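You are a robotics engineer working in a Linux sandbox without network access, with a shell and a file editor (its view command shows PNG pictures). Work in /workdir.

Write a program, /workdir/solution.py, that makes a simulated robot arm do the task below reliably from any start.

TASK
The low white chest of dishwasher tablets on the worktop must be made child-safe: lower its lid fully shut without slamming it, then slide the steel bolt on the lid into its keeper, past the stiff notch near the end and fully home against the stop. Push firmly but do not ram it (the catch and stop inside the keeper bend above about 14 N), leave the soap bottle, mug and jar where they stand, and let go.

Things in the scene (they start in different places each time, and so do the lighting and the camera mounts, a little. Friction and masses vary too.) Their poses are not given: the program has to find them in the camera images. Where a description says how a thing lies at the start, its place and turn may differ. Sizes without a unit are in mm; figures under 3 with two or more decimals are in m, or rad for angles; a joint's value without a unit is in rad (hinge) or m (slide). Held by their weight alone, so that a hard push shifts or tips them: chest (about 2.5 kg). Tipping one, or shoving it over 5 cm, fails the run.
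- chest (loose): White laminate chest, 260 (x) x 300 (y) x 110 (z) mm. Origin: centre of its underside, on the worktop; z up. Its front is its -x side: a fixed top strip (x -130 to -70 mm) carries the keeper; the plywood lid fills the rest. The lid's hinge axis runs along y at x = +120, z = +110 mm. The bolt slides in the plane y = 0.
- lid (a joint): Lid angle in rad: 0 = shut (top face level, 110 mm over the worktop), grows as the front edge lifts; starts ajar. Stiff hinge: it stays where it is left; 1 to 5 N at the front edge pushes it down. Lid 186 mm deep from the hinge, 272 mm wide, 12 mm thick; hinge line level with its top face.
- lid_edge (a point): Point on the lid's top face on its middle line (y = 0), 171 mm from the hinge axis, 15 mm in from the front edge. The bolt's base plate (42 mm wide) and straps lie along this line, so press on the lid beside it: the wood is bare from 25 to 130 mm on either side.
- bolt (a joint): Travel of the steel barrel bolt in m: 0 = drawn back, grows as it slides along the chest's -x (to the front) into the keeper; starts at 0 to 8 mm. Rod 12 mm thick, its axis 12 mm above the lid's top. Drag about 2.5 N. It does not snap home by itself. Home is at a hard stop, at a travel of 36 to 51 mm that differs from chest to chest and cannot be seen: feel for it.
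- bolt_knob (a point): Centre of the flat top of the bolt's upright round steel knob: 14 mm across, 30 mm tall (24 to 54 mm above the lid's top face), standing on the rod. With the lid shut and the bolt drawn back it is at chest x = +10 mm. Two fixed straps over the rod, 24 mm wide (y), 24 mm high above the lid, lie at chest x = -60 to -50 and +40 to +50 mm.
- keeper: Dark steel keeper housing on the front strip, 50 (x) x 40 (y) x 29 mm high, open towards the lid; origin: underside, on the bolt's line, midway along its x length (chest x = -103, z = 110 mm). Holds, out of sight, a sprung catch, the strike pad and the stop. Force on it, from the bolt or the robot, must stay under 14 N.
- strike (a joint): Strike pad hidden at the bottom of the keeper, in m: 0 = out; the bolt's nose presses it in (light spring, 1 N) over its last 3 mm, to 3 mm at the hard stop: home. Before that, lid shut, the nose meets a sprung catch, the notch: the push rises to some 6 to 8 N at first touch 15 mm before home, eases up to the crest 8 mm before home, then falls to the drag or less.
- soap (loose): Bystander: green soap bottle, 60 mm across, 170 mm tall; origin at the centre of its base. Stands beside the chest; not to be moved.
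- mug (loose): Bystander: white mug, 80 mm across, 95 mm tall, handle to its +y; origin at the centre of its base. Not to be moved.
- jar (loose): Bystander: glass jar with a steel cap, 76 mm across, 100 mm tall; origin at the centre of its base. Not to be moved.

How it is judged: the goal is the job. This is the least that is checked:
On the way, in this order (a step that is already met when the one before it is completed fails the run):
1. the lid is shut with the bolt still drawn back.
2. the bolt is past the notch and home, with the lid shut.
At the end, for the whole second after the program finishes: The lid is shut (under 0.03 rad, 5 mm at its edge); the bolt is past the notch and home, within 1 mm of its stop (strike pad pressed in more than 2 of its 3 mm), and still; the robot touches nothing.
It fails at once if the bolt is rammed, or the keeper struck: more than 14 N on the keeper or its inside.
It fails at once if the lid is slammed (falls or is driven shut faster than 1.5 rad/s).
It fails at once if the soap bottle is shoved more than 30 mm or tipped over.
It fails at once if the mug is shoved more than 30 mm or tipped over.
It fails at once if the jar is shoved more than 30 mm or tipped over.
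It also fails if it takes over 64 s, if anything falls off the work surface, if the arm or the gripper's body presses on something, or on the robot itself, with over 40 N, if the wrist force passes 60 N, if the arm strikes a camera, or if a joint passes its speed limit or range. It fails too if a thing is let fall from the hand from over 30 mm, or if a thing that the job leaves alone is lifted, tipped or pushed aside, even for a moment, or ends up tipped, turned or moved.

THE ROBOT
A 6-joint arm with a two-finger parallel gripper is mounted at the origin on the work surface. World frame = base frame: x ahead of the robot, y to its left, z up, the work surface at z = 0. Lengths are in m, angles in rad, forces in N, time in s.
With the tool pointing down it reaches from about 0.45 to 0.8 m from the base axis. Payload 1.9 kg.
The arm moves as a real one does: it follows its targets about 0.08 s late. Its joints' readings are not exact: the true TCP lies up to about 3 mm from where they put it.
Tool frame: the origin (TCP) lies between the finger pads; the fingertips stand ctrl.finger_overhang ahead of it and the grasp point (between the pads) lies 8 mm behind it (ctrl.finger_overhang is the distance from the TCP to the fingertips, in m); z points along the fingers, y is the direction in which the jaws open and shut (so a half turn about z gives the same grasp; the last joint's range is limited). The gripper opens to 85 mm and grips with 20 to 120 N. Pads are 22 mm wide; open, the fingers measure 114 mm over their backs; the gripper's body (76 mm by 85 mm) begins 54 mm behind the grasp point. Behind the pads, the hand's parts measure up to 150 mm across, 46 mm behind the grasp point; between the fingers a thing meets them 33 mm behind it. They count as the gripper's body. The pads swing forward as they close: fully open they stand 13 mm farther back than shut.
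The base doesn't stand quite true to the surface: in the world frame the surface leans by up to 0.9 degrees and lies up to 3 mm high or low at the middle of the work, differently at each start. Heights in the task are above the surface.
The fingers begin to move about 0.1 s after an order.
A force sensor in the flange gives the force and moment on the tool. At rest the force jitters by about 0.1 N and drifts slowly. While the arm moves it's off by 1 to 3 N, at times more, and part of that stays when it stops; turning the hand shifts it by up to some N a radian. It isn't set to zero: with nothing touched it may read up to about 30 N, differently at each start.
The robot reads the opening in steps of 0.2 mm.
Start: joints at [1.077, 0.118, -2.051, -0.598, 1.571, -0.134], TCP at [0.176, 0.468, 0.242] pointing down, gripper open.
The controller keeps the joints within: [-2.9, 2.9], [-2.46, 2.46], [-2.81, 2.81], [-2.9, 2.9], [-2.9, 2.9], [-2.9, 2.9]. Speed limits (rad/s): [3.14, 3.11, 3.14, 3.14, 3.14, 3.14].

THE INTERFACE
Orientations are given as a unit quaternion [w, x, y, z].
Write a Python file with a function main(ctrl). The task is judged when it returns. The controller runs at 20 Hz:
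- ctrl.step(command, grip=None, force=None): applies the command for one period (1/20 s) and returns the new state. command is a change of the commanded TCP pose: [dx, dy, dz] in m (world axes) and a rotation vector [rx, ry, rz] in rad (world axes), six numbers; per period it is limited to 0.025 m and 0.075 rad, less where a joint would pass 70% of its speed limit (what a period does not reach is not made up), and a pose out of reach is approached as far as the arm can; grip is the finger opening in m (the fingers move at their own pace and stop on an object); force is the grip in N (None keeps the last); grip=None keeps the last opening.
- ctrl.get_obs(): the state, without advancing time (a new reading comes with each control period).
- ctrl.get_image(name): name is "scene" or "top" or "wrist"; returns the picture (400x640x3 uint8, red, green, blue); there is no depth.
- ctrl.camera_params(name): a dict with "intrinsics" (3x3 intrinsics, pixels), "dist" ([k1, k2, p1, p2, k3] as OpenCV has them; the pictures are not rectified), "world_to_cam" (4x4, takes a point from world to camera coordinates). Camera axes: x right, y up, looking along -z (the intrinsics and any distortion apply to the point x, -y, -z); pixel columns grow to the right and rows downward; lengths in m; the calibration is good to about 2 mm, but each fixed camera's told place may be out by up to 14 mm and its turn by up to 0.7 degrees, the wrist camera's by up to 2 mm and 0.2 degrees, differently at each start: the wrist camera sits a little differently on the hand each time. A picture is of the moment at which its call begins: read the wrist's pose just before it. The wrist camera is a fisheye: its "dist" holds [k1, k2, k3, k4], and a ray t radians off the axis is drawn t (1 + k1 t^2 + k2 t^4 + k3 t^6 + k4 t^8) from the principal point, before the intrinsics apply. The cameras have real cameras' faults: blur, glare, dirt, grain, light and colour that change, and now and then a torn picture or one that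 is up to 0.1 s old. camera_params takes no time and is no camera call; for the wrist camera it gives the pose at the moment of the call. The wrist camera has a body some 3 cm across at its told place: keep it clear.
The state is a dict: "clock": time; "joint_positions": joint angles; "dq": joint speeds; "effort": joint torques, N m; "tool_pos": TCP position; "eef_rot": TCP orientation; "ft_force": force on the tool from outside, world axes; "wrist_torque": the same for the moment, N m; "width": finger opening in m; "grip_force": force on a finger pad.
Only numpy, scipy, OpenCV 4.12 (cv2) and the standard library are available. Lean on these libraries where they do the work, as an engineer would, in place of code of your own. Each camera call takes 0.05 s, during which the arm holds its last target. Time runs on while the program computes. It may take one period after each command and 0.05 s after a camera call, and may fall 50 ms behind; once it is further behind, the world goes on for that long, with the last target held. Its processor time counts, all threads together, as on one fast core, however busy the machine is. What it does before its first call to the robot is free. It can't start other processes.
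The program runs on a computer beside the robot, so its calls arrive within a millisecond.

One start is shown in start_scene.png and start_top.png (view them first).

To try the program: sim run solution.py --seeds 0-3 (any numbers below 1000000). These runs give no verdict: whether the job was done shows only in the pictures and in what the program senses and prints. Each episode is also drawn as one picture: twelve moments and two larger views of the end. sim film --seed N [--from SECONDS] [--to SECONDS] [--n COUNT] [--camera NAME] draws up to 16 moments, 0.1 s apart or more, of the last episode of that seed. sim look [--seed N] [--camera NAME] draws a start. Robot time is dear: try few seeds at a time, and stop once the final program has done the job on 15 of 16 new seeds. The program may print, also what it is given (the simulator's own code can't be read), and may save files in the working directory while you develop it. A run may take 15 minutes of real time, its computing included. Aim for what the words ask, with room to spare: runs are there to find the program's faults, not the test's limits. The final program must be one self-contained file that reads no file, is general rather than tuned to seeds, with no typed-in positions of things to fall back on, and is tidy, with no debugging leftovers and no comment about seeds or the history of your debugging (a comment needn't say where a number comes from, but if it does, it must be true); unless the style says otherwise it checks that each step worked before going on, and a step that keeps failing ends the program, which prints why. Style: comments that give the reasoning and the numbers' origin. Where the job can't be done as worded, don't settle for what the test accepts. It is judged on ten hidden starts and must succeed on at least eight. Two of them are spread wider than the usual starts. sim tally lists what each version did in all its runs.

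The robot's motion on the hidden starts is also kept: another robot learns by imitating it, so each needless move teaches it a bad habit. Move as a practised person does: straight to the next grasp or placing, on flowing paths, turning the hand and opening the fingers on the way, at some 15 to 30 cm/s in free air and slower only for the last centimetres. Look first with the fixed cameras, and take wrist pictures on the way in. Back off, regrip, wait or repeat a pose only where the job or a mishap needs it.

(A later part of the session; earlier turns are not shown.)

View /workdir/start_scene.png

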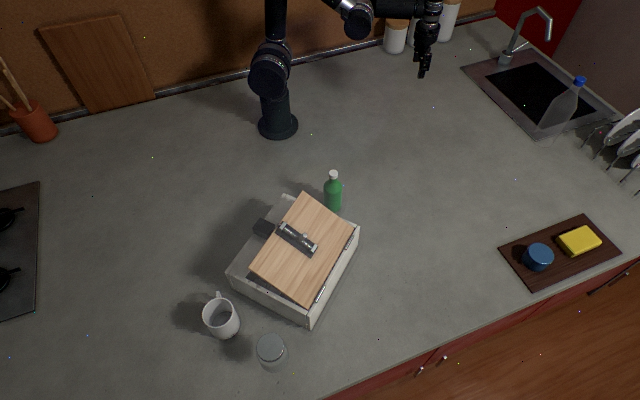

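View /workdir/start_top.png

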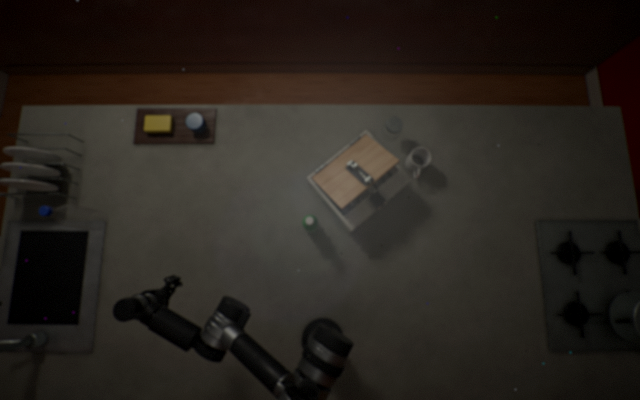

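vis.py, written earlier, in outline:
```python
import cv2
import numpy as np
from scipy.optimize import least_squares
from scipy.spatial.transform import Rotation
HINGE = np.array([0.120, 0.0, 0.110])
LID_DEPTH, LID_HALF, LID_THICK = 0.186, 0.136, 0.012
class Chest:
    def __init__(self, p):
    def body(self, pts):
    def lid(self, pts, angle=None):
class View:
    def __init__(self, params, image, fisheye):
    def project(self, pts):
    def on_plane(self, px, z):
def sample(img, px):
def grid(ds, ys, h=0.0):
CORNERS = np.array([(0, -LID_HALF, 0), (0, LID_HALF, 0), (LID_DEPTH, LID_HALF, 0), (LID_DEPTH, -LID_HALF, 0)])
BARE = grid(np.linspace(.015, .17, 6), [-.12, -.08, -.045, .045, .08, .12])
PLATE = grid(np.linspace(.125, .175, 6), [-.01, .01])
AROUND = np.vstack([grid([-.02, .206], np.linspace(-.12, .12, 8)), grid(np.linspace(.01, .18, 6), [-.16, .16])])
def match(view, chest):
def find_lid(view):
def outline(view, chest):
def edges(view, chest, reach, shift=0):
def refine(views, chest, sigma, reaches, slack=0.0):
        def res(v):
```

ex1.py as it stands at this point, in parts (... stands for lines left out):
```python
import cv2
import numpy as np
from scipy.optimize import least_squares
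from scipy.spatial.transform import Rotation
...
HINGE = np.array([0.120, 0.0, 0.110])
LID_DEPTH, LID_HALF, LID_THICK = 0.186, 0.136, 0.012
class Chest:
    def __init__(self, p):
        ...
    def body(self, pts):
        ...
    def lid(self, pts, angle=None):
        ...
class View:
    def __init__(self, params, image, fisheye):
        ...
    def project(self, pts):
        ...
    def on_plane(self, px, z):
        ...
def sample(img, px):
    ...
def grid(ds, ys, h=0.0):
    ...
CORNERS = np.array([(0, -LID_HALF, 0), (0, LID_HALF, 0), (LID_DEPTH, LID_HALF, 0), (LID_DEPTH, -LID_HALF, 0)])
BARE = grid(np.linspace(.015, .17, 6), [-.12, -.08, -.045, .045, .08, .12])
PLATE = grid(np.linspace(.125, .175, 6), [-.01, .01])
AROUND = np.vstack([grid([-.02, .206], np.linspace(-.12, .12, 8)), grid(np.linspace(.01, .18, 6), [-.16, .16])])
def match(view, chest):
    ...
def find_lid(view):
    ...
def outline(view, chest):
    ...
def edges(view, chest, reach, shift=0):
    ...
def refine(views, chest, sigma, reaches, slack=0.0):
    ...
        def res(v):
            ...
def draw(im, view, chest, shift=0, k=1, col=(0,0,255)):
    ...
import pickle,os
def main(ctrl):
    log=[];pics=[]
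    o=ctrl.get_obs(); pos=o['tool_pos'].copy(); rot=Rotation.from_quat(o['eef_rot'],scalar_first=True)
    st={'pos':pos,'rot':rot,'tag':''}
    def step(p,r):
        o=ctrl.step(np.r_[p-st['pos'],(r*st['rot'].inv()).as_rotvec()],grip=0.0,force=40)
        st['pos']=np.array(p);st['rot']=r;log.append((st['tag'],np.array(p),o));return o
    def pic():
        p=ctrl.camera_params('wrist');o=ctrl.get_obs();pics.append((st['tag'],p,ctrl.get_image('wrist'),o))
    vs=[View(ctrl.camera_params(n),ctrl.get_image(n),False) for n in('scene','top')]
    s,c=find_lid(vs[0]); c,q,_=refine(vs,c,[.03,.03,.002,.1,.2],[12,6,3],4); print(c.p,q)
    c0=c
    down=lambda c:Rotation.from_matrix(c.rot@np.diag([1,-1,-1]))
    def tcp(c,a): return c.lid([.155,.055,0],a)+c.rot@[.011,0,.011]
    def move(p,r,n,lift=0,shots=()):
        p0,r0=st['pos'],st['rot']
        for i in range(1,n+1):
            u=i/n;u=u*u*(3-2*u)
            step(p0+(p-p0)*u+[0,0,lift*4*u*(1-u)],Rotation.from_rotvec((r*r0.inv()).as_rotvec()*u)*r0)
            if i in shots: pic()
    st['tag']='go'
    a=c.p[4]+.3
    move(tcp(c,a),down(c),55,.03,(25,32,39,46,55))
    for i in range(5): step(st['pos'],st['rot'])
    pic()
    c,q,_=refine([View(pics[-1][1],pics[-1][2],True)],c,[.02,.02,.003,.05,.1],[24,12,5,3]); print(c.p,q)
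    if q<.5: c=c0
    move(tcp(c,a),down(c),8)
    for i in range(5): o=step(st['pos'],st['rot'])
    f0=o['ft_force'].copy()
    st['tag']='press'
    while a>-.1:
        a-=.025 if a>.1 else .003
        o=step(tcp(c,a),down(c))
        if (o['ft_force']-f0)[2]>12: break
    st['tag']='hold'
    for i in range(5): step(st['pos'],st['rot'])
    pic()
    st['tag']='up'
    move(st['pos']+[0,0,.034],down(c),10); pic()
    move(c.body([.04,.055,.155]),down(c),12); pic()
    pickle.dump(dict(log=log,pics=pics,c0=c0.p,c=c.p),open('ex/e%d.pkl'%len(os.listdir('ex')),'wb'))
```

```bash
cd /workdir; python3 - <<'E'
s=open('ex1.py').read()
a=s.index("    st['tag']='up'"); b=s.index("    pickle.dump")
s=s[:a]+'''    zl=ctrl.get_obs()['tool_pos'][2]
    c.p[4]=0
    c,q,_=refine([View(pics[-1][1],pics[-1][2],True)],c,[.005,.005,.003,.02,.001],[8,4,3]); print(c.p,q,zl-.121)
    c.p[2]=zl-.121
    st['tag']='up'
    move(st['pos']+[0,0,.034],down(c),10)
    move(c.body([.036,.04,.153]),down(c),12)
    move(c.body([.036,0,.153]),down(c),12)
    for i in range(5): o=step(st['pos'],st['rot'])
    pic()
    f0=o['ft_force'].copy(); x=.036
    st['tag']='push'
    while x>-.03:
        x-=.0005 if x>.028-.03 else .0001
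        o=step(c.body([x,0,.153]),down(c))
        if (o['ft_force']-f0)@c.rot[:,0]>(9.5 if x>-.004 else 8): break
    st['tag']='hold'
    for i in range(6): o=step(st['pos'],st['rot'])
    pic()
    st['tag']='back'
    move(c.body([x+.006,0,.153]),down(c),6)
    move(c.body([x+.01,0,.22]),down(c),12)
    pic()
'''+s[b:]
s=s.replace("a-=.025 if a>.1 else .003","a-=.025 if a>.06 else .0015").replace("[2]>12","[2]>7")
open('ex2.py','w').write(s)
E
sim run ex2.py --seeds 2; cat > t4.py <<'E'
from vis import *
import pickle,sys
d=pickle.load(open(sys.argv[1],'rb'))
np.set_printoptions(suppress=True,linewidth=200)
c=Chest(d['c'])
L=d['log'];i0=[l[0] for l in L].index('push')
f0=L[i0-1][2]['ft_force']
for t,p,o in L[[l[0] for l in L].index('hold')-8:]:
  if t!='up':print(t,round(o['clock'],2),((p-c.p[:3])@c.rot*1e3).round(1),((o['tool_pos']-p)@c.rot*1e3).round(2),((o['ft_force']-f0)@c.rot).round(1))
ims=[]
for t,p,im,o in d['pics'][-4:]:
    v=View(p,im,True);im=im[...,::-1].copy()
    draw(im,v,c);ims.append(im)
cv2.imwrite('w.png',np.vstack([np.hstack(ims[i:i+2]) for i in range(0,4,2)]))
E
python3 t4.py ex/e1.pkl
```

View /workdir/w.png

```text
seed 2: ran (30.1 s)
  peaks (forces smoothed over 0.04 s; joint_speed as a share of its limit): {'wrist_N': 14.37, 'joint_speed': 0.25}
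  printed:
    [ 0.57173102 -0.0548587  -0.00075249 -0.37232586  0.57704356] 1.0
    [ 0.57856282 -0.06600545 -0.00335674 -0.38395029  0.58115479] 0.84375
    [ 5.78399519e-01 -6.40894006e-02 -2.93339828e-03 -3.88156347e-01
      4.04705102e-05] 0.859375 -0.0018273784685497313
seed 2 drawn, picture: /workdir/pics/film_14_2.png
1 run
press 7.0 [-23.3  53.2 121.5] [0.05 0.31 0.92] [-0.3 -0.2  2.2]
press 7.05 [-23.3  53.2 121.3] [0.04 0.31 0.91] [-0.3 -0.6  2.3]
press 7.1 [-23.3  53.2 121. ] [0.05 0.31 0.92] [-0.7 -0.5  2.2]
press 7.15 [-23.3  53.2 120.8] [0.04 0.32 0.91] [-0.6  0.1  2.6]
press 7.2 [-23.4  53.2 120.6] [0.04 0.32 0.91] [-0.8 -0.4  2.6]
press 7.25 [-23.4  53.2 120.3] [0.04 0.31 0.91] [-1.2 -0.4  2.1]
press 7.3 [-23.4  53.2 120.1] [0.07 0.33 0.97] [-2.9 -0.7  5.6]
press 7.35 [-23.4  53.2 119.9] [0.11 0.35 1.15] [-7.8 -1.6 10.2]
hold 7.4 [-23.4  53.2 119.9] [0.12 0.35 1.14] [-9.2 -2.1 11.8]
hold 7.45 [-23.4  53.2 119.9] [0.12 0.35 1.13] [-9.1 -2.  11.5]
hold 7.5 [-23.4  53.2 119.9] [0.12 0.35 1.14] [-9.1 -2.1 11.6]
hold 7.55 [-23.4  53.2 119.9] [0.11 0.35 1.13] [-9.  -1.9 11.5]
hold 7.6 [-23.4  53.2 119.9] [0.11 0.35 1.13] [-9.3 -1.9 11.5]
push 9.7 [ 35.5  -0.  153. ] [ 0.69 -0.33  0.55] [-0.1  0.2  0.2]
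push 9.75 [ 35.  -0. 153.] [ 1.04 -0.36  0.5 ] [0.1 0.2 0.5]
push 9.8 [ 34.5   0.  153. ] [ 1.09 -0.43  0.4 ] [-0.   0.2 -0. ]
push 9.85 [ 34.  -0. 153.] [ 1.01 -0.51  0.34] [-0.   0.3 -0.4]
push 9.9 [ 33.5   0.  153. ] [ 0.96 -0.6   0.35] [ 0.1  0.3 -0.9]
push 9.95 [ 33.   0. 153.] [ 0.97 -0.67  0.41] [ 0.   0.5 -0.9]
push 10.0 [ 32.5  -0.  153. ] [ 1.01 -0.74  0.47] [ 0.2  0.2 -0.3]
push 10.05 [ 32.   0. 153.] [ 1.05 -0.82  0.52] [0.4 0.4 0. ]
push 10.1 [ 31.5  -0.  153. ] [ 1.07 -0.89  0.53] [ 0.5  0.5 -1. ]
push 10.15 [ 31.  -0. 153.] [ 1.09 -0.96  0.53] [ 0.5  0.2 -0.9]
push 10.2 [ 30.5   0.  153. ] [ 1.11 -1.04  0.53] [ 0.5  0.2 -0.4]
push 10.25 [ 30.   0. 153.] [ 1.12 -1.09  0.53] [ 0.7 -0.5 -0.8]
push 10.3 [ 29.5  -0.  153. ] [ 1.08 -0.94  0.52] [ 0.9  0.3 -0.7]
push 10.35 [ 29.   0. 153.] [ 1.15 -0.8   0.62] [ 2.9 -1.  -2. ]
push 10.4 [ 28.5  -0.  153. ] [ 1.18 -0.76  0.62] [ 2.7 -1.8 -1.6]
push 10.45 [ 28.   0. 153.] [ 1.17 -0.72  0.61] [ 3.1 -2.  -1.3]
push 10.5 [ 27.5   0.  153. ] [ 1.16 -0.61  0.65] [ 2.7 -2.2 -1.3]
push 10.55 [ 27.  -0. 153.] [ 1.12 -0.46  0.68] [ 2.9 -2.2 -0.9]
push 10.6 [ 26.5   0.  153. ] [ 1.08 -0.31  0.7 ] [ 2.8 -2.4 -0.6]
push 10.65 [ 26.  -0. 153.] [ 1.04 -0.17  0.73] [ 3.4 -1.9 -0.5]
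push 10.7 [ 25.5  -0.  153. ] [ 1.01 -0.06  0.74] [ 3.6 -0.9 -0.2]
push 10.75 [ 25.   0. 153.] [0.98 0.03 0.74] [ 3.5 -1.9 -0.5]
push 10.8 [ 24.5  -0.  153. ] [0.95 0.11 0.74] [ 3.2 -2.1  0.5]
push 10.85 [ 24.  -0. 153.] [0.93 0.16 0.74] [ 3.2 -2.7  0.1]
push 10.9 [ 23.5   0.  153. ] [0.92 0.21 0.74] [ 3.5 -2.4  0.4]
push 10.95 [ 23.  -0. 153.] [0.9  0.24 0.73] [ 3.6 -2.5  0.2]
push 11.0 [ 22.5   0.  153. ] [0.89 0.26 0.72] [ 3.6 -2.5  0.4]
push 11.05 [ 22.   0. 153.] [0.88 0.27 0.71] [ 3.4 -2.2  0.6]
push 11.1 [ 21.5  -0.  153. ] [0.87 0.29 0.71] [ 3.2 -2.   0.9]
push 11.15 [ 21.   0. 153.] [0.87 0.3  0.7 ] [ 3.1 -1.6  0.5]
push 11.2 [ 20.5   0.  153. ] [0.86 0.3  0.7 ] [ 3.  -1.6  1.5]
push 11.25 [ 20.  -0. 153.] [0.86 0.31 0.69] [ 2.4 -1.8  1.2]
push 11.3 [ 19.5   0.  153. ] [0.85 0.31 0.69] [ 2.9 -1.7  1.9]
push 11.35 [ 19.  -0. 153.] [0.85 0.31 0.68] [ 3.1 -2.   1.5]
push 11.4 [ 18.5  -0.  153. ] [0.84 0.31 0.68] [ 3.  -1.9  1.7]
push 11.45 [ 18.   0. 153.] [0.84 0.32 0.67] [ 2.7 -2.3  1.5]
push 11.5 [ 17.5   0.  153. ] [0.84 0.32 0.66] [ 3.1 -2.5  1.6]
push 11.55 [ 17.  -0. 153.] [0.83 0.32 0.66] [ 2.9 -1.7  1.7]
push 11.6 [ 16.5   0.  153. ] [0.83 0.32 0.65] [ 2.6 -1.3  1.2]
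push 11.65 [ 16.  -0. 153.] [0.82 0.33 0.64] [ 3.  -1.9  1.7]
push 11.7 [ 15.5   0.  153. ] [0.82 0.32 0.64] [ 3.2 -1.9  1.6]
push 11.75 [ 15.   0. 153.] [0.82 0.32 0.64] [ 3.6 -1.3  2.1]
push 11.8 [ 14.5  -0.  153. ] [0.81 0.32 0.63] [ 3.2 -1.   2.5]
push 11.85 [ 14.   0. 153.] [0.8  0.33 0.61] [ 3.7 -1.1  2.3]
push 11.9 [ 13.5   0.  153. ] [0.8  0.33 0.62] [ 3.3 -1.4  2.5]
push 11.95 [ 13.  -0. 153.] [0.8  0.32 0.61] [ 3.4 -1.3  2.9]
push 12.0 [ 12.5   0.  153. ] [0.8  0.32 0.61] [ 3.7 -1.1  2.4]
push 12.05 [ 12.  -0. 153.] [0.79 0.32 0.6 ] [ 3.8 -1.1  2.1]
push 12.1 [ 11.5  -0.  153. ] [0.79 0.33 0.59] [ 3.4 -1.   1.8]
push 12.15 [ 11.   0. 153.] [0.79 0.32 0.59] [ 3.1 -0.5  2. ]
push 12.2 [ 10.5  -0.  153. ] [0.79 0.32 0.59] [ 3.1 -1.1  2. ]
push 12.25 [ 10.   0. 153.] [0.79 0.31 0.59] [ 3.4 -0.8  2. ]
push 12.3 [  9.5   0.  153. ] [0.78 0.31 0.58] [ 3.3 -0.7  2.3]
push 12.35 [  9.  -0. 153.] [0.78 0.32 0.57] [ 3.9 -0.9  2.3]
push 12.4 [  8.5   0.  153. ] [0.77 0.32 0.57] [ 3.4 -0.9  2.6]
push 12.45 [  8.   0. 153.] [0.81 0.3  0.6 ] [ 4.1 -1.   1.9]
push 12.5 [  7.5  -0.  153. ] [0.88 0.28 0.65] [ 5.7 -1.3  0.7]
push 12.55 [  7.   0. 153.] [0.93 0.26 0.66] [ 5.6 -1.1  0.8]
push 12.6 [  6.5  -0.  153. ] [0.93 0.26 0.64] [ 5.1 -1.3  0.7]
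push 12.65 [  6.  -0. 153.] [0.92 0.26 0.64] [ 5.  -1.3  1.6]
push 12.7 [  5.5   0.  153. ] [0.89 0.26 0.63] [ 5.2 -1.7  2.2]
push 12.75 [  5.  -0. 153.] [0.87 0.25 0.63] [ 5.  -0.7  1.7]
push 12.8 [  4.5  -0.  153. ] [0.85 0.26 0.62] [ 4.6 -0.7  1.7]
push 12.85 [  4.   0. 153.] [0.83 0.26 0.61] [ 3.9 -1.3  2.8]
push 12.9 [  3.5  -0.  153. ] [0.81 0.25 0.61] [ 4.1 -1.1  2.1]
push 12.95 [  3.   0. 153.] [0.8  0.25 0.6 ] [ 4.6 -1.4  2.5]
push 13.0 [  2.5  -0.  153. ] [0.78 0.26 0.59] [ 4.3 -1.3  2.4]
push 13.05 [  2.  -0. 153.] [0.77 0.25 0.58] [ 4.1 -0.6  2.3]
push 13.1 [  1.5   0.  153. ] [0.76 0.26 0.58] [ 3.9 -1.2  3. ]
push 13.15 [  1.   0. 153.] [0.75 0.26 0.56] [ 3.6 -1.3  3. ]
push 13.2 [  0.5  -0.  153. ] [0.71 0.28 0.52] [ 2.9 -1.2  2.4]
push 13.25 [ -0.   0. 153.] [0.65 0.31 0.45] [ 2.5 -0.7  3.1]
push 13.3 [ -0.5  -0.  153. ] [0.6  0.33 0.38] [ 2.5 -0.5  2.7]
push 13.35 [ -1.  -0. 153.] [0.55 0.36 0.32] [ 2.8 -0.8  1.6]
push 13.4 [ -1.5   0.  153. ] [0.52 0.38 0.28] [ 2.7 -1.   2.3]
push 13.45 [ -2.  -0. 153.] [0.5  0.38 0.26] [ 1.9 -1.1  1.9]
push 13.5 [ -2.1   0.  153. ] [0.11 0.39 0.25] [ 2.  -0.6  1.9]
push 13.55 [ -2.2   0.  153. ] [-0.12  0.38  0.25] [ 1.7 -0.5  1.5]
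push 13.6 [ -2.3  -0.  153. ] [-0.12  0.38  0.3 ] [ 2.2 -0.5  1.1]
push 13.65 [ -2.4  -0.  153. ] [-0.06  0.37  0.31] [2.8 0.1 0.7]
push 13.7 [ -2.5   0.  153. ] [0.01 0.37 0.31] [ 3.1 -0.1  0.3]
push 13.75 [ -2.6  -0.  153. ] [0.05 0.36 0.32] [2.9 0.4 0.5]
push 13.8 [ -2.7  -0.  153. ] [0.06 0.35 0.33] [ 3.2  0.3 -0. ]
push 13.85 [ -2.8   0.  153. ] [0.06 0.34 0.33] [3.4 0.2 0. ]
push 13.9 [ -2.9  -0.  153. ] [0.06 0.33 0.34] [ 3.6  1.  -0.3]
push 13.95 [ -3.  -0. 153.] [0.06 0.31 0.35] [ 3.3  1.  -0.6]
push 14.0 [ -3.1   0.  153. ] [0.06 0.3  0.35] [ 3.4  0.9 -0.8]
push 14.05 [ -3.2  -0.  153. ] [0.07 0.29 0.36] [ 3.7  1.6 -0.7]
push 14.1 [ -3.3   0.  153. ] [0.08 0.28 0.37] [ 3.8  1.7 -1. ]
push 14.15 [ -3.4   0.  153. ] [0.09 0.27 0.38] [ 3.8  2.  -1.2]
push 14.2 [ -3.5  -0.  153. ] [0.11 0.26 0.39] [ 4.   2.  -1.4]
push 14.25 [ -3.6   0.  153. ] [0.09 0.33 0.4 ] [ 4.3  1.3 -1.5]
push 14.3 [ -3.7   0.  153. ] [0.09 0.34 0.4 ] [ 4.2  1.3 -1.4]
push 14.35 [ -3.8  -0.  153. ] [0.09 0.34 0.41] [ 4.   1.1 -1.6]
push 14.4 [ -3.9   0.  153. ] [0.1  0.33 0.42] [ 4.3  1.2 -1.7]
push 14.45 [ -4.   0. 153.] [0.1  0.33 0.42] [ 4.3  1.4 -1.9]
push 14.5 [ -4.1  -0.  153. ] [0.1  0.33 0.43] [ 4.4  1.  -2. ]
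push 14.55 [ -4.2  -0.  153. ] [0.1  0.33 0.43] [ 4.1  1.4 -2.1]
push 14.6 [ -4.3   0.  153. ] [0.1  0.33 0.43] [ 4.4  1.7 -1.9]
push 14.65 [ -4.4  -0.  153. ] [0.1  0.32 0.44] [ 4.7  1.5 -1.8]
push 14.7 [ -4.5   0.  153. ] [0.1  0.32 0.44] [ 4.6  1.5 -2.1]
push 14.75 [ -4.6   0.  153. ] [0.11 0.32 0.44] [ 4.9  1.5 -2.3]
push 14.8 [ -4.7  -0.  153. ] [0.11 0.31 0.45] [ 4.2  1.5 -2.6]
push 14.85 [ -4.8  -0.  153. ] [0.11 0.31 0.45] [ 4.2  1.4 -2.5]
push 14.9 [ -4.9   0.  153. ] [0.11 0.31 0.45] [ 4.3  1.6 -2.3]
push 14.95 [ -5.  -0. 153.] [0.11 0.31 0.45] [ 4.3  1.8 -2.5]
push 15.0 [ -5.1  -0.  153. ] [0.11 0.31 0.46] [ 4.1  2.  -2.4]
push 15.05 [ -5.2   0.  153. ] [0.12 0.31 0.46] [ 4.1  2.  -2.4]
push 15.1 [ -5.3  -0.  153. ] [0.12 0.31 0.46] [ 3.5  1.9 -2.4]
push 15.15 [ -5.4  -0.  153. ] [0.12 0.31 0.46] [ 3.6  1.7 -2.2]
push 15.2 [ -5.5   0.  153. ] [0.12 0.3  0.47] [ 3.7  1.8 -2.6]
push 15.25 [ -5.6  -0.  153. ] [0.12 0.3  0.47] [ 4.   1.7 -2.8]
push 15.3 [ -5.7  -0.  153. ] [0.13 0.3  0.47] [ 4.1  1.9 -2.8]
push 15.35 [ -5.8   0.  153. ] [0.15 0.3  0.5 ] [ 4.4  1.9 -3.5]
push 15.4 [ -5.9  -0.  153. ] [0.19 0.3  0.51] [ 5.5  2.1 -3. ]
push 15.45 [ -6.  -0. 153.] [0.23 0.29 0.53] [ 6.3  2.1 -3.3]
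push 15.5 [ -6.1   0.  153. ] [0.27 0.29 0.55] [ 6.3  2.6 -3.6]
push 15.55 [ -6.2  -0.  153. ] [0.26 0.27 0.52] [ 6.   2.2 -3. ]
push 15.6 [ -6.3  -0.  153. ] [0.27 0.26 0.53] [ 5.5  1.9 -3.3]
push 15.65 [ -6.4   0.  153. ] [0.27 0.24 0.53] [ 5.7  2.1 -3.4]
push 15.7 [ -6.5  -0.  153. ] [0.27 0.22 0.53] [ 6.   1.8 -3.2]
push 15.75 [ -6.6  -0.  153. ] [0.27 0.2  0.53] [ 5.4  1.6 -3.5]
push 15.8 [ -6.7   0.  153. ] [0.28 0.18 0.53] [ 5.7  2.  -3.4]
push 15.85 [ -6.8  -0.  153. ] [0.29 0.13 0.53] [ 5.2  2.3 -3.3]
push 15.9 [ -6.9  -0.  153. ] [0.29 0.12 0.53] [ 5.5  2.7 -3.5]
push 15.95 [ -7.   0. 153.] [0.3  0.1  0.53] [ 5.5  2.2 -3.3]
push 16.0 [ -7.1  -0.  153. ] [0.3  0.08 0.53] [ 5.3  2.1 -3.2]
push 16.05 [ -7.2  -0.  153. ] [0.31 0.06 0.53] [ 5.4  2.1 -3. ]
push 16.1 [ -7.3   0.  153. ] [0.31 0.05 0.53] [ 5.4  2.1 -3. ]
push 16.15 [ -7.4  -0.  153. ] [0.32 0.03 0.53] [ 5.6  1.9 -3.2]
push 16.2 [ -7.5  -0.  153. ] [0.32 0.01 0.53] [ 5.6  2.1 -2.9]
push 16.25 [ -7.6   0.  153. ] [ 0.33 -0.    0.53] [ 5.9  1.9 -3.2]
push 16.3 [ -7.7  -0.  153. ] [ 0.34 -0.02  0.53] [ 6.1  1.8 -3.1]
push 16.35 [ -7.8  -0.  153. ] [ 0.34 -0.04  0.53] [ 6.2  2.  -3.2]
push 16.4 [ -7.9   0.  153. ] [ 0.34 -0.05  0.53] [ 6.2  1.9 -3.6]
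push 16.45 [ -8.   0. 153.] [ 0.35 -0.07  0.54] [ 6.1  1.9 -3.6]
push 16.5 [ -8.1  -0.  153. ] [ 0.35 -0.09  0.54] [ 6.6  1.8 -3.5]
push 16.55 [ -8.2   0.  153. ] [ 0.36 -0.1   0.53] [ 6.6  1.8 -3.3]
push 16.6 [ -8.3   0.  153. ] [ 0.36 -0.12  0.54] [ 5.9  1.7 -3.3]
push 16.65 [ -8.4  -0.  153. ] [ 0.37 -0.13  0.53] [ 6.   1.7 -3.4]
push 16.7 [ -8.5   0.  153. ] [ 0.37 -0.15  0.54] [ 6.1  1.9 -3.3]
push 16.75 [ -8.6   0.  153. ] [ 0.36 -0.12  0.54] [ 6.1  0.8 -3.5]
push 16.8 [ -8.7  -0.  153. ] [ 0.36 -0.13  0.54] [ 6.1  0.8 -3.6]
push 16.85 [ -8.8   0.  153. ] [ 0.35 -0.12  0.53] [ 6.3  0.4 -3.5]
push 16.9 [ -8.9   0.  153. ] [ 0.35 -0.12  0.54] [ 6.1  0.3 -3.3]
push 16.95 [ -9.  -0. 153.] [ 0.35 -0.13  0.54] [ 6.3  0.3 -3.7]
push 17.0 [ -9.1   0.  153. ] [ 0.35 -0.13  0.54] [ 6.5  0.2 -3.9]
push 17.05 [ -9.2   0.  153. ] [ 0.35 -0.13  0.54] [ 6.3  0.3 -3.9]
push 17.1 [ -9.3  -0.  153. ] [ 0.35 -0.13  0.54] [ 6.2  0.6 -3.9]
push 17.15 [ -9.4   0.  153. ] [ 0.35 -0.13  0.54] [ 5.9  0.6 -4. ]
push 17.2 [ -9.5   0.  153. ] [ 0.35 -0.13  0.54] [ 6.2  0.5 -4. ]
push 17.25 [ -9.6  -0.  153. ] [ 0.35 -0.13  0.54] [ 6.2  0.4 -4.1]
push 17.3 [ -9.7   0.  153. ] [ 0.35 -0.14  0.54] [ 6.   0.4 -4. ]
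push 17.35 [ -9.8   0.  153. ] [ 0.35 -0.14  0.54] [ 6.1  0.8 -3.7]
push 17.4 [ -9.9  -0.  153. ] [ 0.35 -0.14  0.54] [ 5.8  0.5 -4.1]
push 17.45 [-10.  -0. 153.] [ 0.35 -0.14  0.54] [ 6.1  0.6 -4.2]
push 17.5 [-10.1   0.  153. ] [ 0.35 -0.14  0.54] [ 6.5  0.5 -4.3]
push 17.55 [-10.2  -0.  153. ] [ 0.35 -0.14  0.54] [ 5.9  0.5 -4.3]
push 17.6 [-10.3  -0.  153. ] [ 0.36 -0.14  0.54] [ 6.5  0.4 -4. ]
push 17.65 [-10.4   0.  153. ] [ 0.36 -0.14  0.54] [ 6.6  0.4 -4.1]
push 17.7 [-10.5  -0.  153. ] [ 0.35 -0.14  0.54] [ 6.4  0.4 -4.4]
push 17.75 [-10.6  -0.  153. ] [ 0.36 -0.14  0.54] [ 6.1  0.6 -4.4]
push 17.8 [-10.7   0.  153. ] [ 0.36 -0.14  0.54] [ 6.2  0.3 -3.8]
push 17.85 [-10.8  -0.  153. ] [ 0.36 -0.14  0.54] [ 6.3  0.3 -3.9]
push 17.9 [-10.9  -0.  153. ] [ 0.36 -0.14  0.54] [ 5.8  0.5 -3.9]
push 17.95 [-11.   0. 153.] [ 0.36 -0.14  0.54] [ 5.9  0.1 -3.9]
push 18.0 [-11.1   0.  153. ] [ 0.36 -0.14  0.54] [ 6.3  0.5 -3.9]
push 18.05 [-11.2  -0.  153. ] [ 0.36 -0.14  0.54] [ 6.4  0.5 -3.7]
push 18.1 [-11.3   0.  153. ] [ 0.36 -0.15  0.54] [ 6.1  0.6 -3.7]
push 18.15 [-11.4   0.  153. ] [ 0.36 -0.15  0.55] [ 6.1  0.5 -3.8]
push 18.2 [-11.5  -0.  153. ] [ 0.36 -0.15  0.55] [ 6.1  0.6 -3.2]
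push 18.25 [-11.6   0.  153. ] [ 0.36 -0.15  0.55] [ 6.2  0.9 -2.9]
push 18.3 [-11.7   0.  153. ] [ 0.36 -0.15  0.54] [ 6.1  1.  -3. ]
push 18.35 [-11.8  -0.  153. ] [ 0.36 -0.15  0.55] [ 6.4  0.8 -3.2]
push 18.4 [-11.9   0.  153. ] [ 0.36 -0.15  0.54] [ 6.1  1.1 -3.3]
push 18.45 [-12.   0. 153.] [ 0.36 -0.15  0.54] [ 6.   0.9 -3.1]
push 18.5 [-12.1  -0.  153. ] [ 0.36 -0.15  0.55] [ 5.6  1.3 -3.4]
push 18.55 [-12.2   0.  153. ] [ 0.36 -0.15  0.54] [ 5.6  1.1 -3.7]
push 18.6 [-12.3   0.  153. ] [ 0.36 -0.15  0.54] [ 5.9  1.1 -3.8]
push 18.65 [-12.4  -0.  153. ] [ 0.36 -0.15  0.55] [ 6.   1.  -3.3]
push 18.7 [-12.5  -0.  153. ] [ 0.36 -0.15  0.55] [ 6.2  0.5 -3.3]
push 18.75 [-12.6   0.  153. ] [ 0.36 -0.15  0.55] [ 6.1  0.6 -3.6]
push 18.8 [-12.7  -0.  153. ] [ 0.36 -0.15  0.55] [ 6.1  1.  -3.4]
push 18.85 [-12.8  -0.  153. ] [ 0.36 -0.15  0.55] [ 6.2  1.  -3.5]
push 18.9 [-12.9   0.  153. ] [ 0.36 -0.15  0.55] [ 5.9  1.1 -3.6]
push 18.95 [-13.  -0. 153.] [ 0.36 -0.15  0.55] [ 5.9  1.4 -3.6]
push 19.0 [-13.1  -0.  153. ] [ 0.36 -0.15  0.55] [ 5.7  1.  -3.6]
push 19.05 [-13.2   0.  153. ] [ 0.36 -0.15  0.55] [ 5.8  1.  -3.7]
push 19.1 [-13.3  -0.  153. ] [ 0.36 -0.15  0.55] [ 5.5  1.  -3.6]
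push 19.15 [-13.4  -0.  153. ] [ 0.36 -0.15  0.55] [ 5.7  1.  -3.5]
push 19.2 [-13.5   0.  153. ] [ 0.36 -0.15  0.55] [ 5.6  1.  -3.6]
push 19.25 [-13.6  -0.  153. ] [ 0.36 -0.15  0.55] [ 5.7  1.1 -3.6]
push 19.3 [-13.7  -0.  153. ] [ 0.36 -0.15  0.55] [ 6.   1.2 -3.5]
push 19.35 [-13.8   0.  153. ] [ 0.36 -0.15  0.55] [ 6.   0.8 -3.6]
push 19.4 [-13.9   0.  153. ] [ 0.36 -0.15  0.55] [ 6.2  0.9 -3.5]
push 19.45 [-14.  -0. 153.] [ 0.36 -0.15  0.55] [ 6.3  1.2 -3.7]
push 19.5 [-14.1   0.  153. ] [ 0.36 -0.15  0.55] [ 6.3  1.1 -3.9]
push 19.55 [-14.2   0.  153. ] [ 0.36 -0.15  0.55] [ 5.9  0.9 -3.8]
push 19.6 [-14.3  -0.  153. ] [ 0.36 -0.15  0.55] [ 5.7  1.  -3.6]
push 19.65 [-14.4   0.  153. ] [ 0.36 -0.15  0.55] [ 5.8  0.9 -3.9]
push 19.7 [-14.5   0.  153. ] [ 0.36 -0.15  0.55] [ 5.9  0.6 -3.8]
push 19.75 [-14.6  -0.  153. ] [ 0.36 -0.15  0.55] [ 6.   0.7 -3.8]
push 19.8 [-14.7   0.  153. ] [ 0.37 -0.15  0.56] [ 5.9  0.8 -3.6]
push 19.85 [-14.8   0.  153. ] [ 0.36 -0.15  0.55] [ 6.   0.5 -3.9]
push 19.9 [-14.9  -0.  153. ] [ 0.36 -0.15  0.55] [ 5.9  0.8 -4. ]
push 19.95 [-15.  -0. 153.] [ 0.36 -0.15  0.55] [ 6.4  1.  -4.1]
push 20.0 [-15.1   0.  153. ] [ 0.36 -0.15  0.55] [ 6.2  1.  -4.3]
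push 20.05 [-15.2  -0.  153. ] [ 0.36 -0.15  0.55] [ 6.2  0.6 -4.1]
push 20.1 [-15.3  -0.  153. ] [ 0.36 -0.15  0.56] [ 5.9  0.7 -4.4]
push 20.15 [-15.4   0.  153. ] [ 0.36 -0.15  0.56] [ 6.1  0.6 -4.4]
push 20.2 [-15.5  -0.  153. ] [ 0.36 -0.15  0.56] [ 5.8  0.7 -4.2]
push 20.25 [-15.6  -0.  153. ] [ 0.36 -0.15  0.55] [ 6.1  0.8 -4.1]
push 20.3 [-15.7   0.  153. ] [ 0.36 -0.15  0.55] [ 5.8  0.4 -4.2]
push 20.35 [-15.8  -0.  153. ] [ 0.36 -0.15  0.56] [ 5.9  0.4 -4.3]
push 20.4 [-15.9   0.  153. ] [ 0.36 -0.15  0.56] [ 6.   0.7 -4.2]
push 20.45 [-16.   0. 153.] [ 0.37 -0.15  0.56] [ 6.   0.4 -4.2]
push 20.5 [-16.1  -0.  153. ] [ 0.37 -0.15  0.56] [ 6.1  0.6 -4.2]
push 20.55 [-16.2  -0.  153. ] [ 0.37 -0.15  0.56] [ 6.3  0.3 -4.4]
push 20.6 [-16.3   0.  153. ] [ 0.37 -0.15  0.56] [ 6.1  0.5 -4.2]
push 20.65 [-16.4  -0.  153. ] [ 0.37 -0.15  0.56] [ 6.1  0.5 -4.3]
push 20.7 [-16.5  -0.  153. ] [ 0.37 -0.15  0.56] [ 6.2  0.6 -4.2]
push 20.75 [-16.6   0.  153. ] [ 0.36 -0.15  0.56] [ 5.9  0.5 -4.2]
push 20.8 [-16.7  -0.  153. ] [ 0.36 -0.15  0.56] [ 6.2  0.3 -3.9]
push 20.85 [-16.8  -0.  153. ] [ 0.36 -0.15  0.56] [ 6.1  0.3 -4.1]
push 20.9 [-16.9   0.  153. ] [ 0.37 -0.15  0.56] [ 6.1 -0.1 -3.8]
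push 20.95 [-17.  -0. 153.] [ 0.37 -0.15  0.56] [ 6.2  0.5 -4.1]
push 21.0 [-17.1  -0.  153. ] [ 0.37 -0.15  0.56] [ 6.1  0.7 -3.9]
push 21.05 [-17.2   0.  153. ] [ 0.37 -0.15  0.56] [ 5.9  1.1 -4. ]
push 21.1 [-17.3   0.  153. ] [ 0.37 -0.15  0.56] [ 6.2  1.3 -4.1]
push 21.15 [-17.4  -0.  153. ] [ 0.37 -0.15  0.56] [ 6.   0.6 -4.2]
push 21.2 [-17.5   0.  153. ] [ 0.37 -0.15  0.56] [ 5.7  0.5 -4. ]
push 21.25 [-17.6   0.  153. ] [ 0.37 -0.15  0.56] [ 5.9  0.7 -4.1]
push 21.3 [-17.7  -0.  153. ] [ 0.37 -0.15  0.56] [ 5.6  0.9 -4.1]
push 21.35 [-17.8   0.  153. ] [ 0.37 -0.15  0.56] [ 6.   0.8 -4. ]
push 21.4 [-17.9   0.  153. ] [ 0.37 -0.15  0.56] [ 6.1  0.7 -4.2]
push 21.45 [-18.  -0. 153.] [ 0.37 -0.15  0.56] [ 5.9  0.5 -4. ]
push 21.5 [-18.1   0.  153. ] [ 0.37 -0.15  0.56] [ 6.2  0.9 -3.9]
push 21.55 [-18.2   0.  153. ] [ 0.37 -0.15  0.56] [ 6.2  0.8 -3.9]
push 21.6 [-18.3  -0.  153. ] [ 0.37 -0.15  0.56] [ 5.9  0.5 -3.6]
push 21.65 [-18.4   0.  153. ] [ 0.37 -0.15  0.56] [ 6.   0.3 -3.7]
push 21.7 [-18.5   0.  153. ] [ 0.37 -0.15  0.56] [ 6.3  0.5 -3.3]
push 21.75 [-18.6  -0.  153. ] [ 0.37 -0.14  0.57] [ 5.9  0.6 -3.7]
push 21.8 [-18.7  -0.  153. ] [ 0.37 -0.15  0.56] [ 6.2  0.5 -3.7]
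push 21.85 [-18.8   0.  153. ] [ 0.37 -0.15  0.57] [ 6.4  0.2 -3.7]
push 21.9 [-18.9  -0.  153. ] [ 0.37 -0.15  0.56] [ 6.5  0.2 -3.8]
push 21.95 [-19.  -0. 153.] [ 0.37 -0.15  0.56] [ 6.8  0.2 -3.9]
push 22.0 [-19.1   0.  153. ] [ 0.37 -0.15  0.57] [ 6.8  0.  -3.6]
push 22.05 [-19.2  -0.  153. ] [ 0.37 -0.15  0.56] [ 7.  -0.1 -4. ]
push 22.1 [-19.3  -0.  153. ] [ 0.37 -0.15  0.57] [ 6.7  0.1 -3.8]
push 22.15 [-19.4   0.  153. ] [ 0.37 -0.15  0.57] [ 6.5  0.3 -3.5]
push 22.2 [-19.5  -0.  153. ] [ 0.37 -0.15  0.57] [ 6.2  0.5 -3.6]
push 22.25 [-19.6  -0.  153. ] [ 0.37 -0.15  0.57] [ 6.5  0.4 -3.5]
push 22.3 [-19.7   0.  153. ] [ 0.37 -0.15  0.57] [ 6.6  0.7 -3.4]
push 22.35 [-19.8  -0.  153. ] [ 0.37 -0.15  0.57] [ 6.4  0.4 -3.6]
push 22.4 [-19.9  -0.  153. ] [ 0.37 -0.15  0.57] [ 6.6  0.1 -3.6]
push 22.45 [-20.   0. 153.] [ 0.37 -0.15  0.57] [ 6.4  0.3 -3.6]
push 22.5 [-20.1   0.  153. ] [ 0.37 -0.15  0.57] [ 6.3 -0.3 -3.8]
push 22.55 [-20.2  -0.  153. ] [ 0.37 -0.14  0.57] [ 6.7 -0.2 -4.1]
push 22.6 [-20.3   0.  153. ] [ 0.37 -0.15  0.57] [ 6.4 -0.5 -4.1]
push 22.65 [-20.4   0.  153. ] [ 0.37 -0.15  0.57] [ 6.3 -0.3 -3.8]
push 22.7 [-20.5  -0.  153. ] [ 0.37 -0.14  0.57] [ 6.5 -0.2 -3.4]
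push 22.75 [-20.6   0.  153. ] [ 0.37 -0.15  0.57] [ 6.5 -0.2 -3.5]
push 22.8 [-20.7   0.  153. ] [ 0.37 -0.15  0.57] [ 6.4 -0.4 -3.5]
push 22.85 [-20.8  -0.  153. ] [ 0.37 -0.15  0.57] [ 6.4 -0.1 -3.7]
push 22.9 [-20.9   0.  153. ] [ 0.37 -0.15  0.57] [ 6.2  0.1 -3.4]
push 22.95 [-21.   0. 153.] [ 0.37 -0.15  0.57] [ 6.6  0.5 -3.4]
push 23.0 [-21.1  -0.  153. ] [ 0.37 -0.15  0.57] [ 6.1 -0.  -3.1]
push 23.05 [-21.2   0.  153. ] [ 0.37 -0.14  0.57] [ 5.9  0.1 -3.1]
push 23.1 [-21.3   0.  153. ] [ 0.37 -0.14  0.57] [ 6.2  0.3 -3.2]
push 23.15 [-21.4  -0.  153. ] [ 0.37 -0.15  0.57] [ 6.1 -0.2 -2.9]
push 23.2 [-21.5  -0.  153. ] [ 0.37 -0.14  0.57] [ 6.1  0.3 -3. ]
push 23.25 [-21.6   0.  153. ] [ 0.37 -0.14  0.57] [ 6.2  0.4 -3. ]
push 23.3 [-21.7  -0.  153. ] [ 0.37 -0.14  0.57] [ 6.   0.3 -3. ]
push 23.35 [-21.8  -0.  153. ] [ 0.37 -0.14  0.57] [ 5.9  0.3 -3.1]
push 23.4 [-21.9   0.  153. ] [ 0.37 -0.14  0.58] [ 5.8  0.6 -3.2]
push 23.45 [-22.  -0. 153.] [ 0.37 -0.14  0.57] [ 5.9  0.  -3.1]
push 23.5 [-22.1  -0.  153. ] [ 0.37 -0.14  0.57] [ 5.6 -0.2 -2.6]
push 23.55 [-22.2   0.  153. ] [ 0.37 -0.15  0.58] [ 5.8  0.  -3.1]
push 23.6 [-22.3  -0.  153. ] [ 0.37 -0.14  0.57] [ 5.5 -0.1 -3. ]
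push 23.65 [-22.4  -0.  153. ] [ 0.37 -0.15  0.57] [ 6.   0.5 -3.1]
push 23.7 [-22.5   0.  153. ] [ 0.37 -0.14  0.58] [ 5.8  0.1 -2.8]
push 23.75 [-22.6  -0.  153. ] [ 0.37 -0.14  0.58] [ 6.1  0.2 -2.8]
push 23.8 [-22.7  -0.  153. ] [ 0.37 -0.14  0.58] [ 6.   0.  -2.8]
push 23.85 [-22.8   0.  153. ] [ 0.38 -0.15  0.58] [ 6.1 -0.3 -2.9]
push 23.9 [-22.9  -0.  153. ] [ 0.37 -0.14  0.57] [ 5.7  0.  -2.5]
push 23.95 [-23.  -0. 153.] [ 0.37 -0.14  0.58] [ 5.9  0.4 -2.6]
push 24.0 [-23.1   0.  153. ] [ 0.37 -0.14  0.58] [ 5.9  0.4 -2.9]
push 24.05 [-23.2  -0.  153. ] [ 0.37 -0.14  0.57] [ 6.1  0.4 -2.8]
push 24.1 [-23.3  -0.  153. ] [ 0.37 -0.14  0.58] [ 6.1  0.3 -2.9]
push 24.15 [-23.4   0.  153. ] [ 0.38 -0.14  0.58] [ 6.3  0.6 -2.8]
push 24.2 [-23.5   0.  153. ] [ 0.37 -0.14  0.58] [ 6.2  0.4 -2.6]
push 24.25 [-23.6  -0.  153. ] [ 0.38 -0.14  0.58] [ 6.5  0.6 -2.9]
push 24.3 [-23.7   0.  153. ] [ 0.37 -0.14  0.58] [ 6.2  0.5 -2.8]
push 24.35 [-23.8   0.  153. ] [ 0.37 -0.14  0.58] [ 6.3  0.  -2.7]
push 24.4 [-23.9  -0.  153. ] [ 0.37 -0.14  0.58] [ 6.4  0.1 -3.1]
push 24.45 [-24.   0. 153.] [ 0.37 -0.14  0.58] [ 6.5  0.3 -2.9]
push 24.5 [-24.1   0.  153. ] [ 0.37 -0.14  0.58] [ 6.5  0.3 -3.1]
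push 24.55 [-24.2  -0.  153. ] [ 0.38 -0.14  0.58] [ 6.6  0.5 -3. ]
push 24.6 [-24.3   0.  153. ] [ 0.38 -0.14  0.58] [ 6.4  0.3 -2.8]
push 24.65 [-24.4   0.  153. ] [ 0.38 -0.14  0.58] [ 6.6  0.  -2.9]
push 24.7 [-24.5  -0.  153. ] [ 0.38 -0.14  0.58] [ 6.8  0.3 -3.2]
push 24.75 [-24.6   0.  153. ] [ 0.38 -0.14  0.58] [ 6.2  0.  -3.1]
push 24.8 [-24.7   0.  153. ] [ 0.38 -0.14  0.58] [ 6.4  0.2 -3.1]
push 24.85 [-24.8  -0.  153. ] [ 0.38 -0.14  0.58] [ 6.2 -0.1 -3. ]
push 24.9 [-24.9   0.  153. ] [ 0.38 -0.14  0.58] [ 6.5  0.  -2.9]
push 24.95 [-25.   0. 153.] [ 0.38 -0.14  0.58] [ 6.8  0.3 -2.8]
push 25.0 [-25.1  -0.  153. ] [ 0.38 -0.14  0.58] [ 6.4  0.4 -3. ]
push 25.05 [-25.2  -0.  153. ] [ 0.38 -0.14  0.58] [ 6.5 -0.2 -3.5]
push 25.1 [-25.3   0.  153. ] [ 0.38 -0.14  0.58] [ 6.7  0.5 -3.2]
push 25.15 [-25.4  -0.  153. ] [ 0.38 -0.14  0.58] [ 6.5  0.5 -3.7]
push 25.2 [-25.5  -0.  153. ] [ 0.38 -0.14  0.58] [ 6.4  0.3 -3.8]
push 25.25 [-25.6   0.  153. ] [ 0.38 -0.14  0.58] [ 6.4  0.2 -4. ]
push 25.3 [-25.7  -0.  153. ] [ 0.38 -0.14  0.59] [ 6.4  0.5 -4.2]
push 25.35 [-25.8  -0.  153. ] [ 0.38 -0.14  0.58] [ 6.3  0.2 -4.2]
push 25.4 [-25.9   0.  153. ] [ 0.38 -0.14  0.58] [ 6.3  0.4 -3.7]
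push 25.45 [-26.   0. 153.] [ 0.38 -0.14  0.58] [ 6.1  0.3 -4.1]
push 25.5 [-26.1  -0.  153. ] [ 0.38 -0.14  0.59] [ 5.8  0.1 -3.5]
push 25.55 [-26.2   0.  153. ] [ 0.38 -0.14  0.59] [ 5.9 -0.1 -3.5]
push 25.6 [-26.3   0.  153. ] [ 0.38 -0.14  0.59] [ 6.3 -0.2 -3.3]
push 25.65 [-26.4  -0.  153. ] [ 0.38 -0.14  0.59] [ 6.   0.2 -3.5]
push 25.7 [-26.5   0.  153. ] [ 0.38 -0.14  0.59] [ 5.9  0.1 -3.5]
push 25.75 [-26.6   0.  153. ] [ 0.38 -0.14  0.59] [ 6.  -0.1 -3.3]
push 25.8 [-26.7  -0.  153. ] [ 0.38 -0.14  0.59] [ 6.4  0.3 -3.4]
push 25.85 [-26.8   0.  153. ] [ 0.38 -0.14  0.58] [ 6.3  0.3 -3.3]
push 25.9 [-26.9   0.  153. ] [ 0.38 -0.14  0.59] [ 6.7  0.1 -3.5]
push 25.95 [-27.  -0. 153.] [ 0.38 -0.14  0.59] [ 6.6  0.5 -3.6]
push 26.0 [-27.1   0.  153. ] [ 0.38 -0.14  0.59] [ 6.6  0.5 -3.3]
push 26.05 [-27.2   0.  153. ] [ 0.38 -0.14  0.59] [ 6.9  0.6 -3.1]
push 26.1 [-27.3  -0.  153. ] [ 0.38 -0.14  0.59] [ 6.8  0.3 -3.4]
push 26.15 [-27.4   0.  153. ] [ 0.38 -0.14  0.59] [ 6.8  0.3 -3.6]
push 26.2 [-27.5   0.  153. ] [ 0.38 -0.14  0.59] [ 6.7 -0.  -3.3]
push 26.25 [-27.6  -0.  153. ] [ 0.38 -0.14  0.59] [ 6.5 -0.1 -3.4]
push 26.3 [-27.7  -0.  153. ] [ 0.38 -0.14  0.59] [ 6.4 -0.  -3.5]
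push 26.35 [-27.8   0.  153. ] [ 0.38 -0.14  0.59] [ 6.5 -0.1 -3.6]
push 26.4 [-27.9  -0.  153. ] [ 0.38 -0.14  0.59] [ 6.1 -0.1 -3.8]
push 26.45 [-28.  -0. 153.] [ 0.38 -0.14  0.59] [ 6.4 -0.3 -3.8]
push 26.5 [-28.1   0.  153. ] [ 0.38 -0.14  0.59] [ 6.2 -0.  -4.1]
push 26.55 [-28.2  -0.  153. ] [ 0.38 -0.14  0.59] [ 6.3 -0.6 -4.2]
push 26.6 [-28.3  -0.  153. ] [ 0.38 -0.14  0.59] [ 6.3 -0.6 -4. ]
push 26.65 [-28.4   0.  153. ] [ 0.38 -0.14  0.59] [ 6.3 -0.8 -3.8]
push 26.7 [-28.5  -0.  153. ] [ 0.38 -0.14  0.59] [ 6.2 -0.8 -4.1]
push 26.75 [-28.6  -0.  153. ] [ 0.38 -0.14  0.59] [ 6.4 -1.  -3.6]
push 26.8 [-28.7   0.  153. ] [ 0.38 -0.14  0.59] [ 6.  -0.6 -3.7]
push 26.85 [-28.8  -0.  153. ] [ 0.38 -0.14  0.59] [ 6.6 -0.8 -3.2]
push 26.9 [-28.9  -0.  153. ] [ 0.38 -0.14  0.59] [ 6.2 -0.8 -3.4]
push 26.95 [-29.   0. 153.] [ 0.38 -0.14  0.59] [ 6.  -0.7 -3.4]
push 27.0 [-29.1  -0.  153. ] [ 0.38 -0.14  0.6 ] [ 5.9 -0.6 -3.8]
push 27.05 [-29.2  -0.  153. ] [ 0.38 -0.14  0.59] [ 6.2 -0.6 -3.6]
push 27.1 [-29.3   0.  153. ] [ 0.38 -0.14  0.6 ] [ 6.2 -0.3 -3.5]
push 27.15 [-29.4   0.  153. ] [ 0.38 -0.14  0.59] [ 6.2 -0.6 -3.9]
push 27.2 [-29.5  -0.  153. ] [ 0.38 -0.14  0.59] [ 6.  -0.6 -3.9]
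push 27.25 [-29.6   0.  153. ] [ 0.38 -0.14  0.6 ] [ 6.3 -0.4 -3.5]
push 27.3 [-29.7   0.  153. ] [ 0.38 -0.14  0.6 ] [ 6.1 -0.4 -3.4]
push 27.35 [-29.8  -0.  153. ] [ 0.38 -0.14  0.6 ] [ 6.  -0.3 -4. ]
push 27.4 [-29.9   0.  153. ] [ 0.38 -0.14  0.6 ] [ 5.9 -0.5 -3.3]
push 27.45 [-30.   0. 153.] [ 0.38 -0.14  0.6 ] [ 6.  -0.4 -3.5]
push 27.5 [-30.1  -0.  153. ] [ 0.38 -0.14  0.6 ] [ 6.2 -0.4 -3.6]
hold 27.55 [-30.1  -0.  153. ] [ 0.29 -0.14  0.6 ] [ 5.9 -0.6 -3.3]
hold 27.6 [-30.1  -0.  153. ] [ 0.23 -0.14  0.6 ] [ 6.1 -0.6 -3.4]
hold 27.65 [-30.1  -0.  153. ] [ 0.21 -0.14  0.59] [ 6.  -0.4 -3.3]
hold 27.7 [-30.1  -0.  153. ] [ 0.21 -0.14  0.6 ] [ 6.1 -0.7 -3.3]
hold 27.75 [-30.1  -0.  153. ] [ 0.21 -0.14  0.6 ] [ 6.2 -0.3 -3.4]
hold 27.8 [-30.1  -0.  153. ] [ 0.21 -0.14  0.6 ] [ 6.2 -0.4 -3.5]
back 27.9 [-29.7  -0.  153. ] [-0.24 -0.14  0.6 ] [ 6.2 -0.6 -3.5]
back 27.95 [-28.5   0.  153. ] [-1.35 -0.14  0.59] [ 5.9 -0.4 -3.3]
back 28.0 [-27.1  -0.  153. ] [-2.78 -0.13  0.6 ] [ 5.6 -0.3 -4. ]
back 28.05 [-25.7  -0.  153. ] [-3.58  0.02  1.15] [-0.4 -0.3 -1.2]
back 28.1 [-24.5   0.  153. ] [-2.99  0.31  2.09] [-0.   0.2  0.2]
back 28.15 [-24.1   0.  153. ] [-1.71  0.6   2.5 ] [0.5 0.7 0.1]
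back 28.2 [-24.   -0.  154.3] [-0.67  0.79  1.07] [0.2 0.2 0.4]
back 28.25 [-23.8   0.  158. ] [-0.63  0.84 -2.67] [ 0.2 -0.3  0.4]
back 28.3 [-23.5  -0.  163.5] [-1.47  0.75 -8.24] [-0.   0.2 -1.1]
back 28.35 [-23.1   0.  170.4] [ -2.4    0.66 -12.88] [ 0.2  0.3 -0.7]
back 28.4 [-22.6  -0.  178.2] [ -2.67   0.7  -15.32] [ 0.3  1.  -1.3]
back 28.45 [-22.1   0.  186.5] [ -2.47   0.82 -16.06] [ 0.4  0.8 -1.3]
back 28.5 [-21.6   0.  194.8] [ -2.12   0.96 -15.72] [ 0.5  0.5 -0.6]
back 28.55 [-21.1  -0.  202.6] [ -1.78   1.1  -14.64] [0.3 1.1 0.6]
back 28.6 [-20.7   0.  209.5] [ -1.46   1.23 -12.92] [-0.1  0.6 -0.4]
back 28.65 [-20.4  -0.  215. ] [ -1.13   1.35 -10.54] [1.2 0.3 0.3]
back 28.7 [-20.2   0.  218.7] [-0.75  1.45 -7.46] [1.1 0.3 0.4]
back 28.75 [-20.1   0.  220. ] [-0.34  1.54 -3.67] [0.1 1.1 0.6]
```

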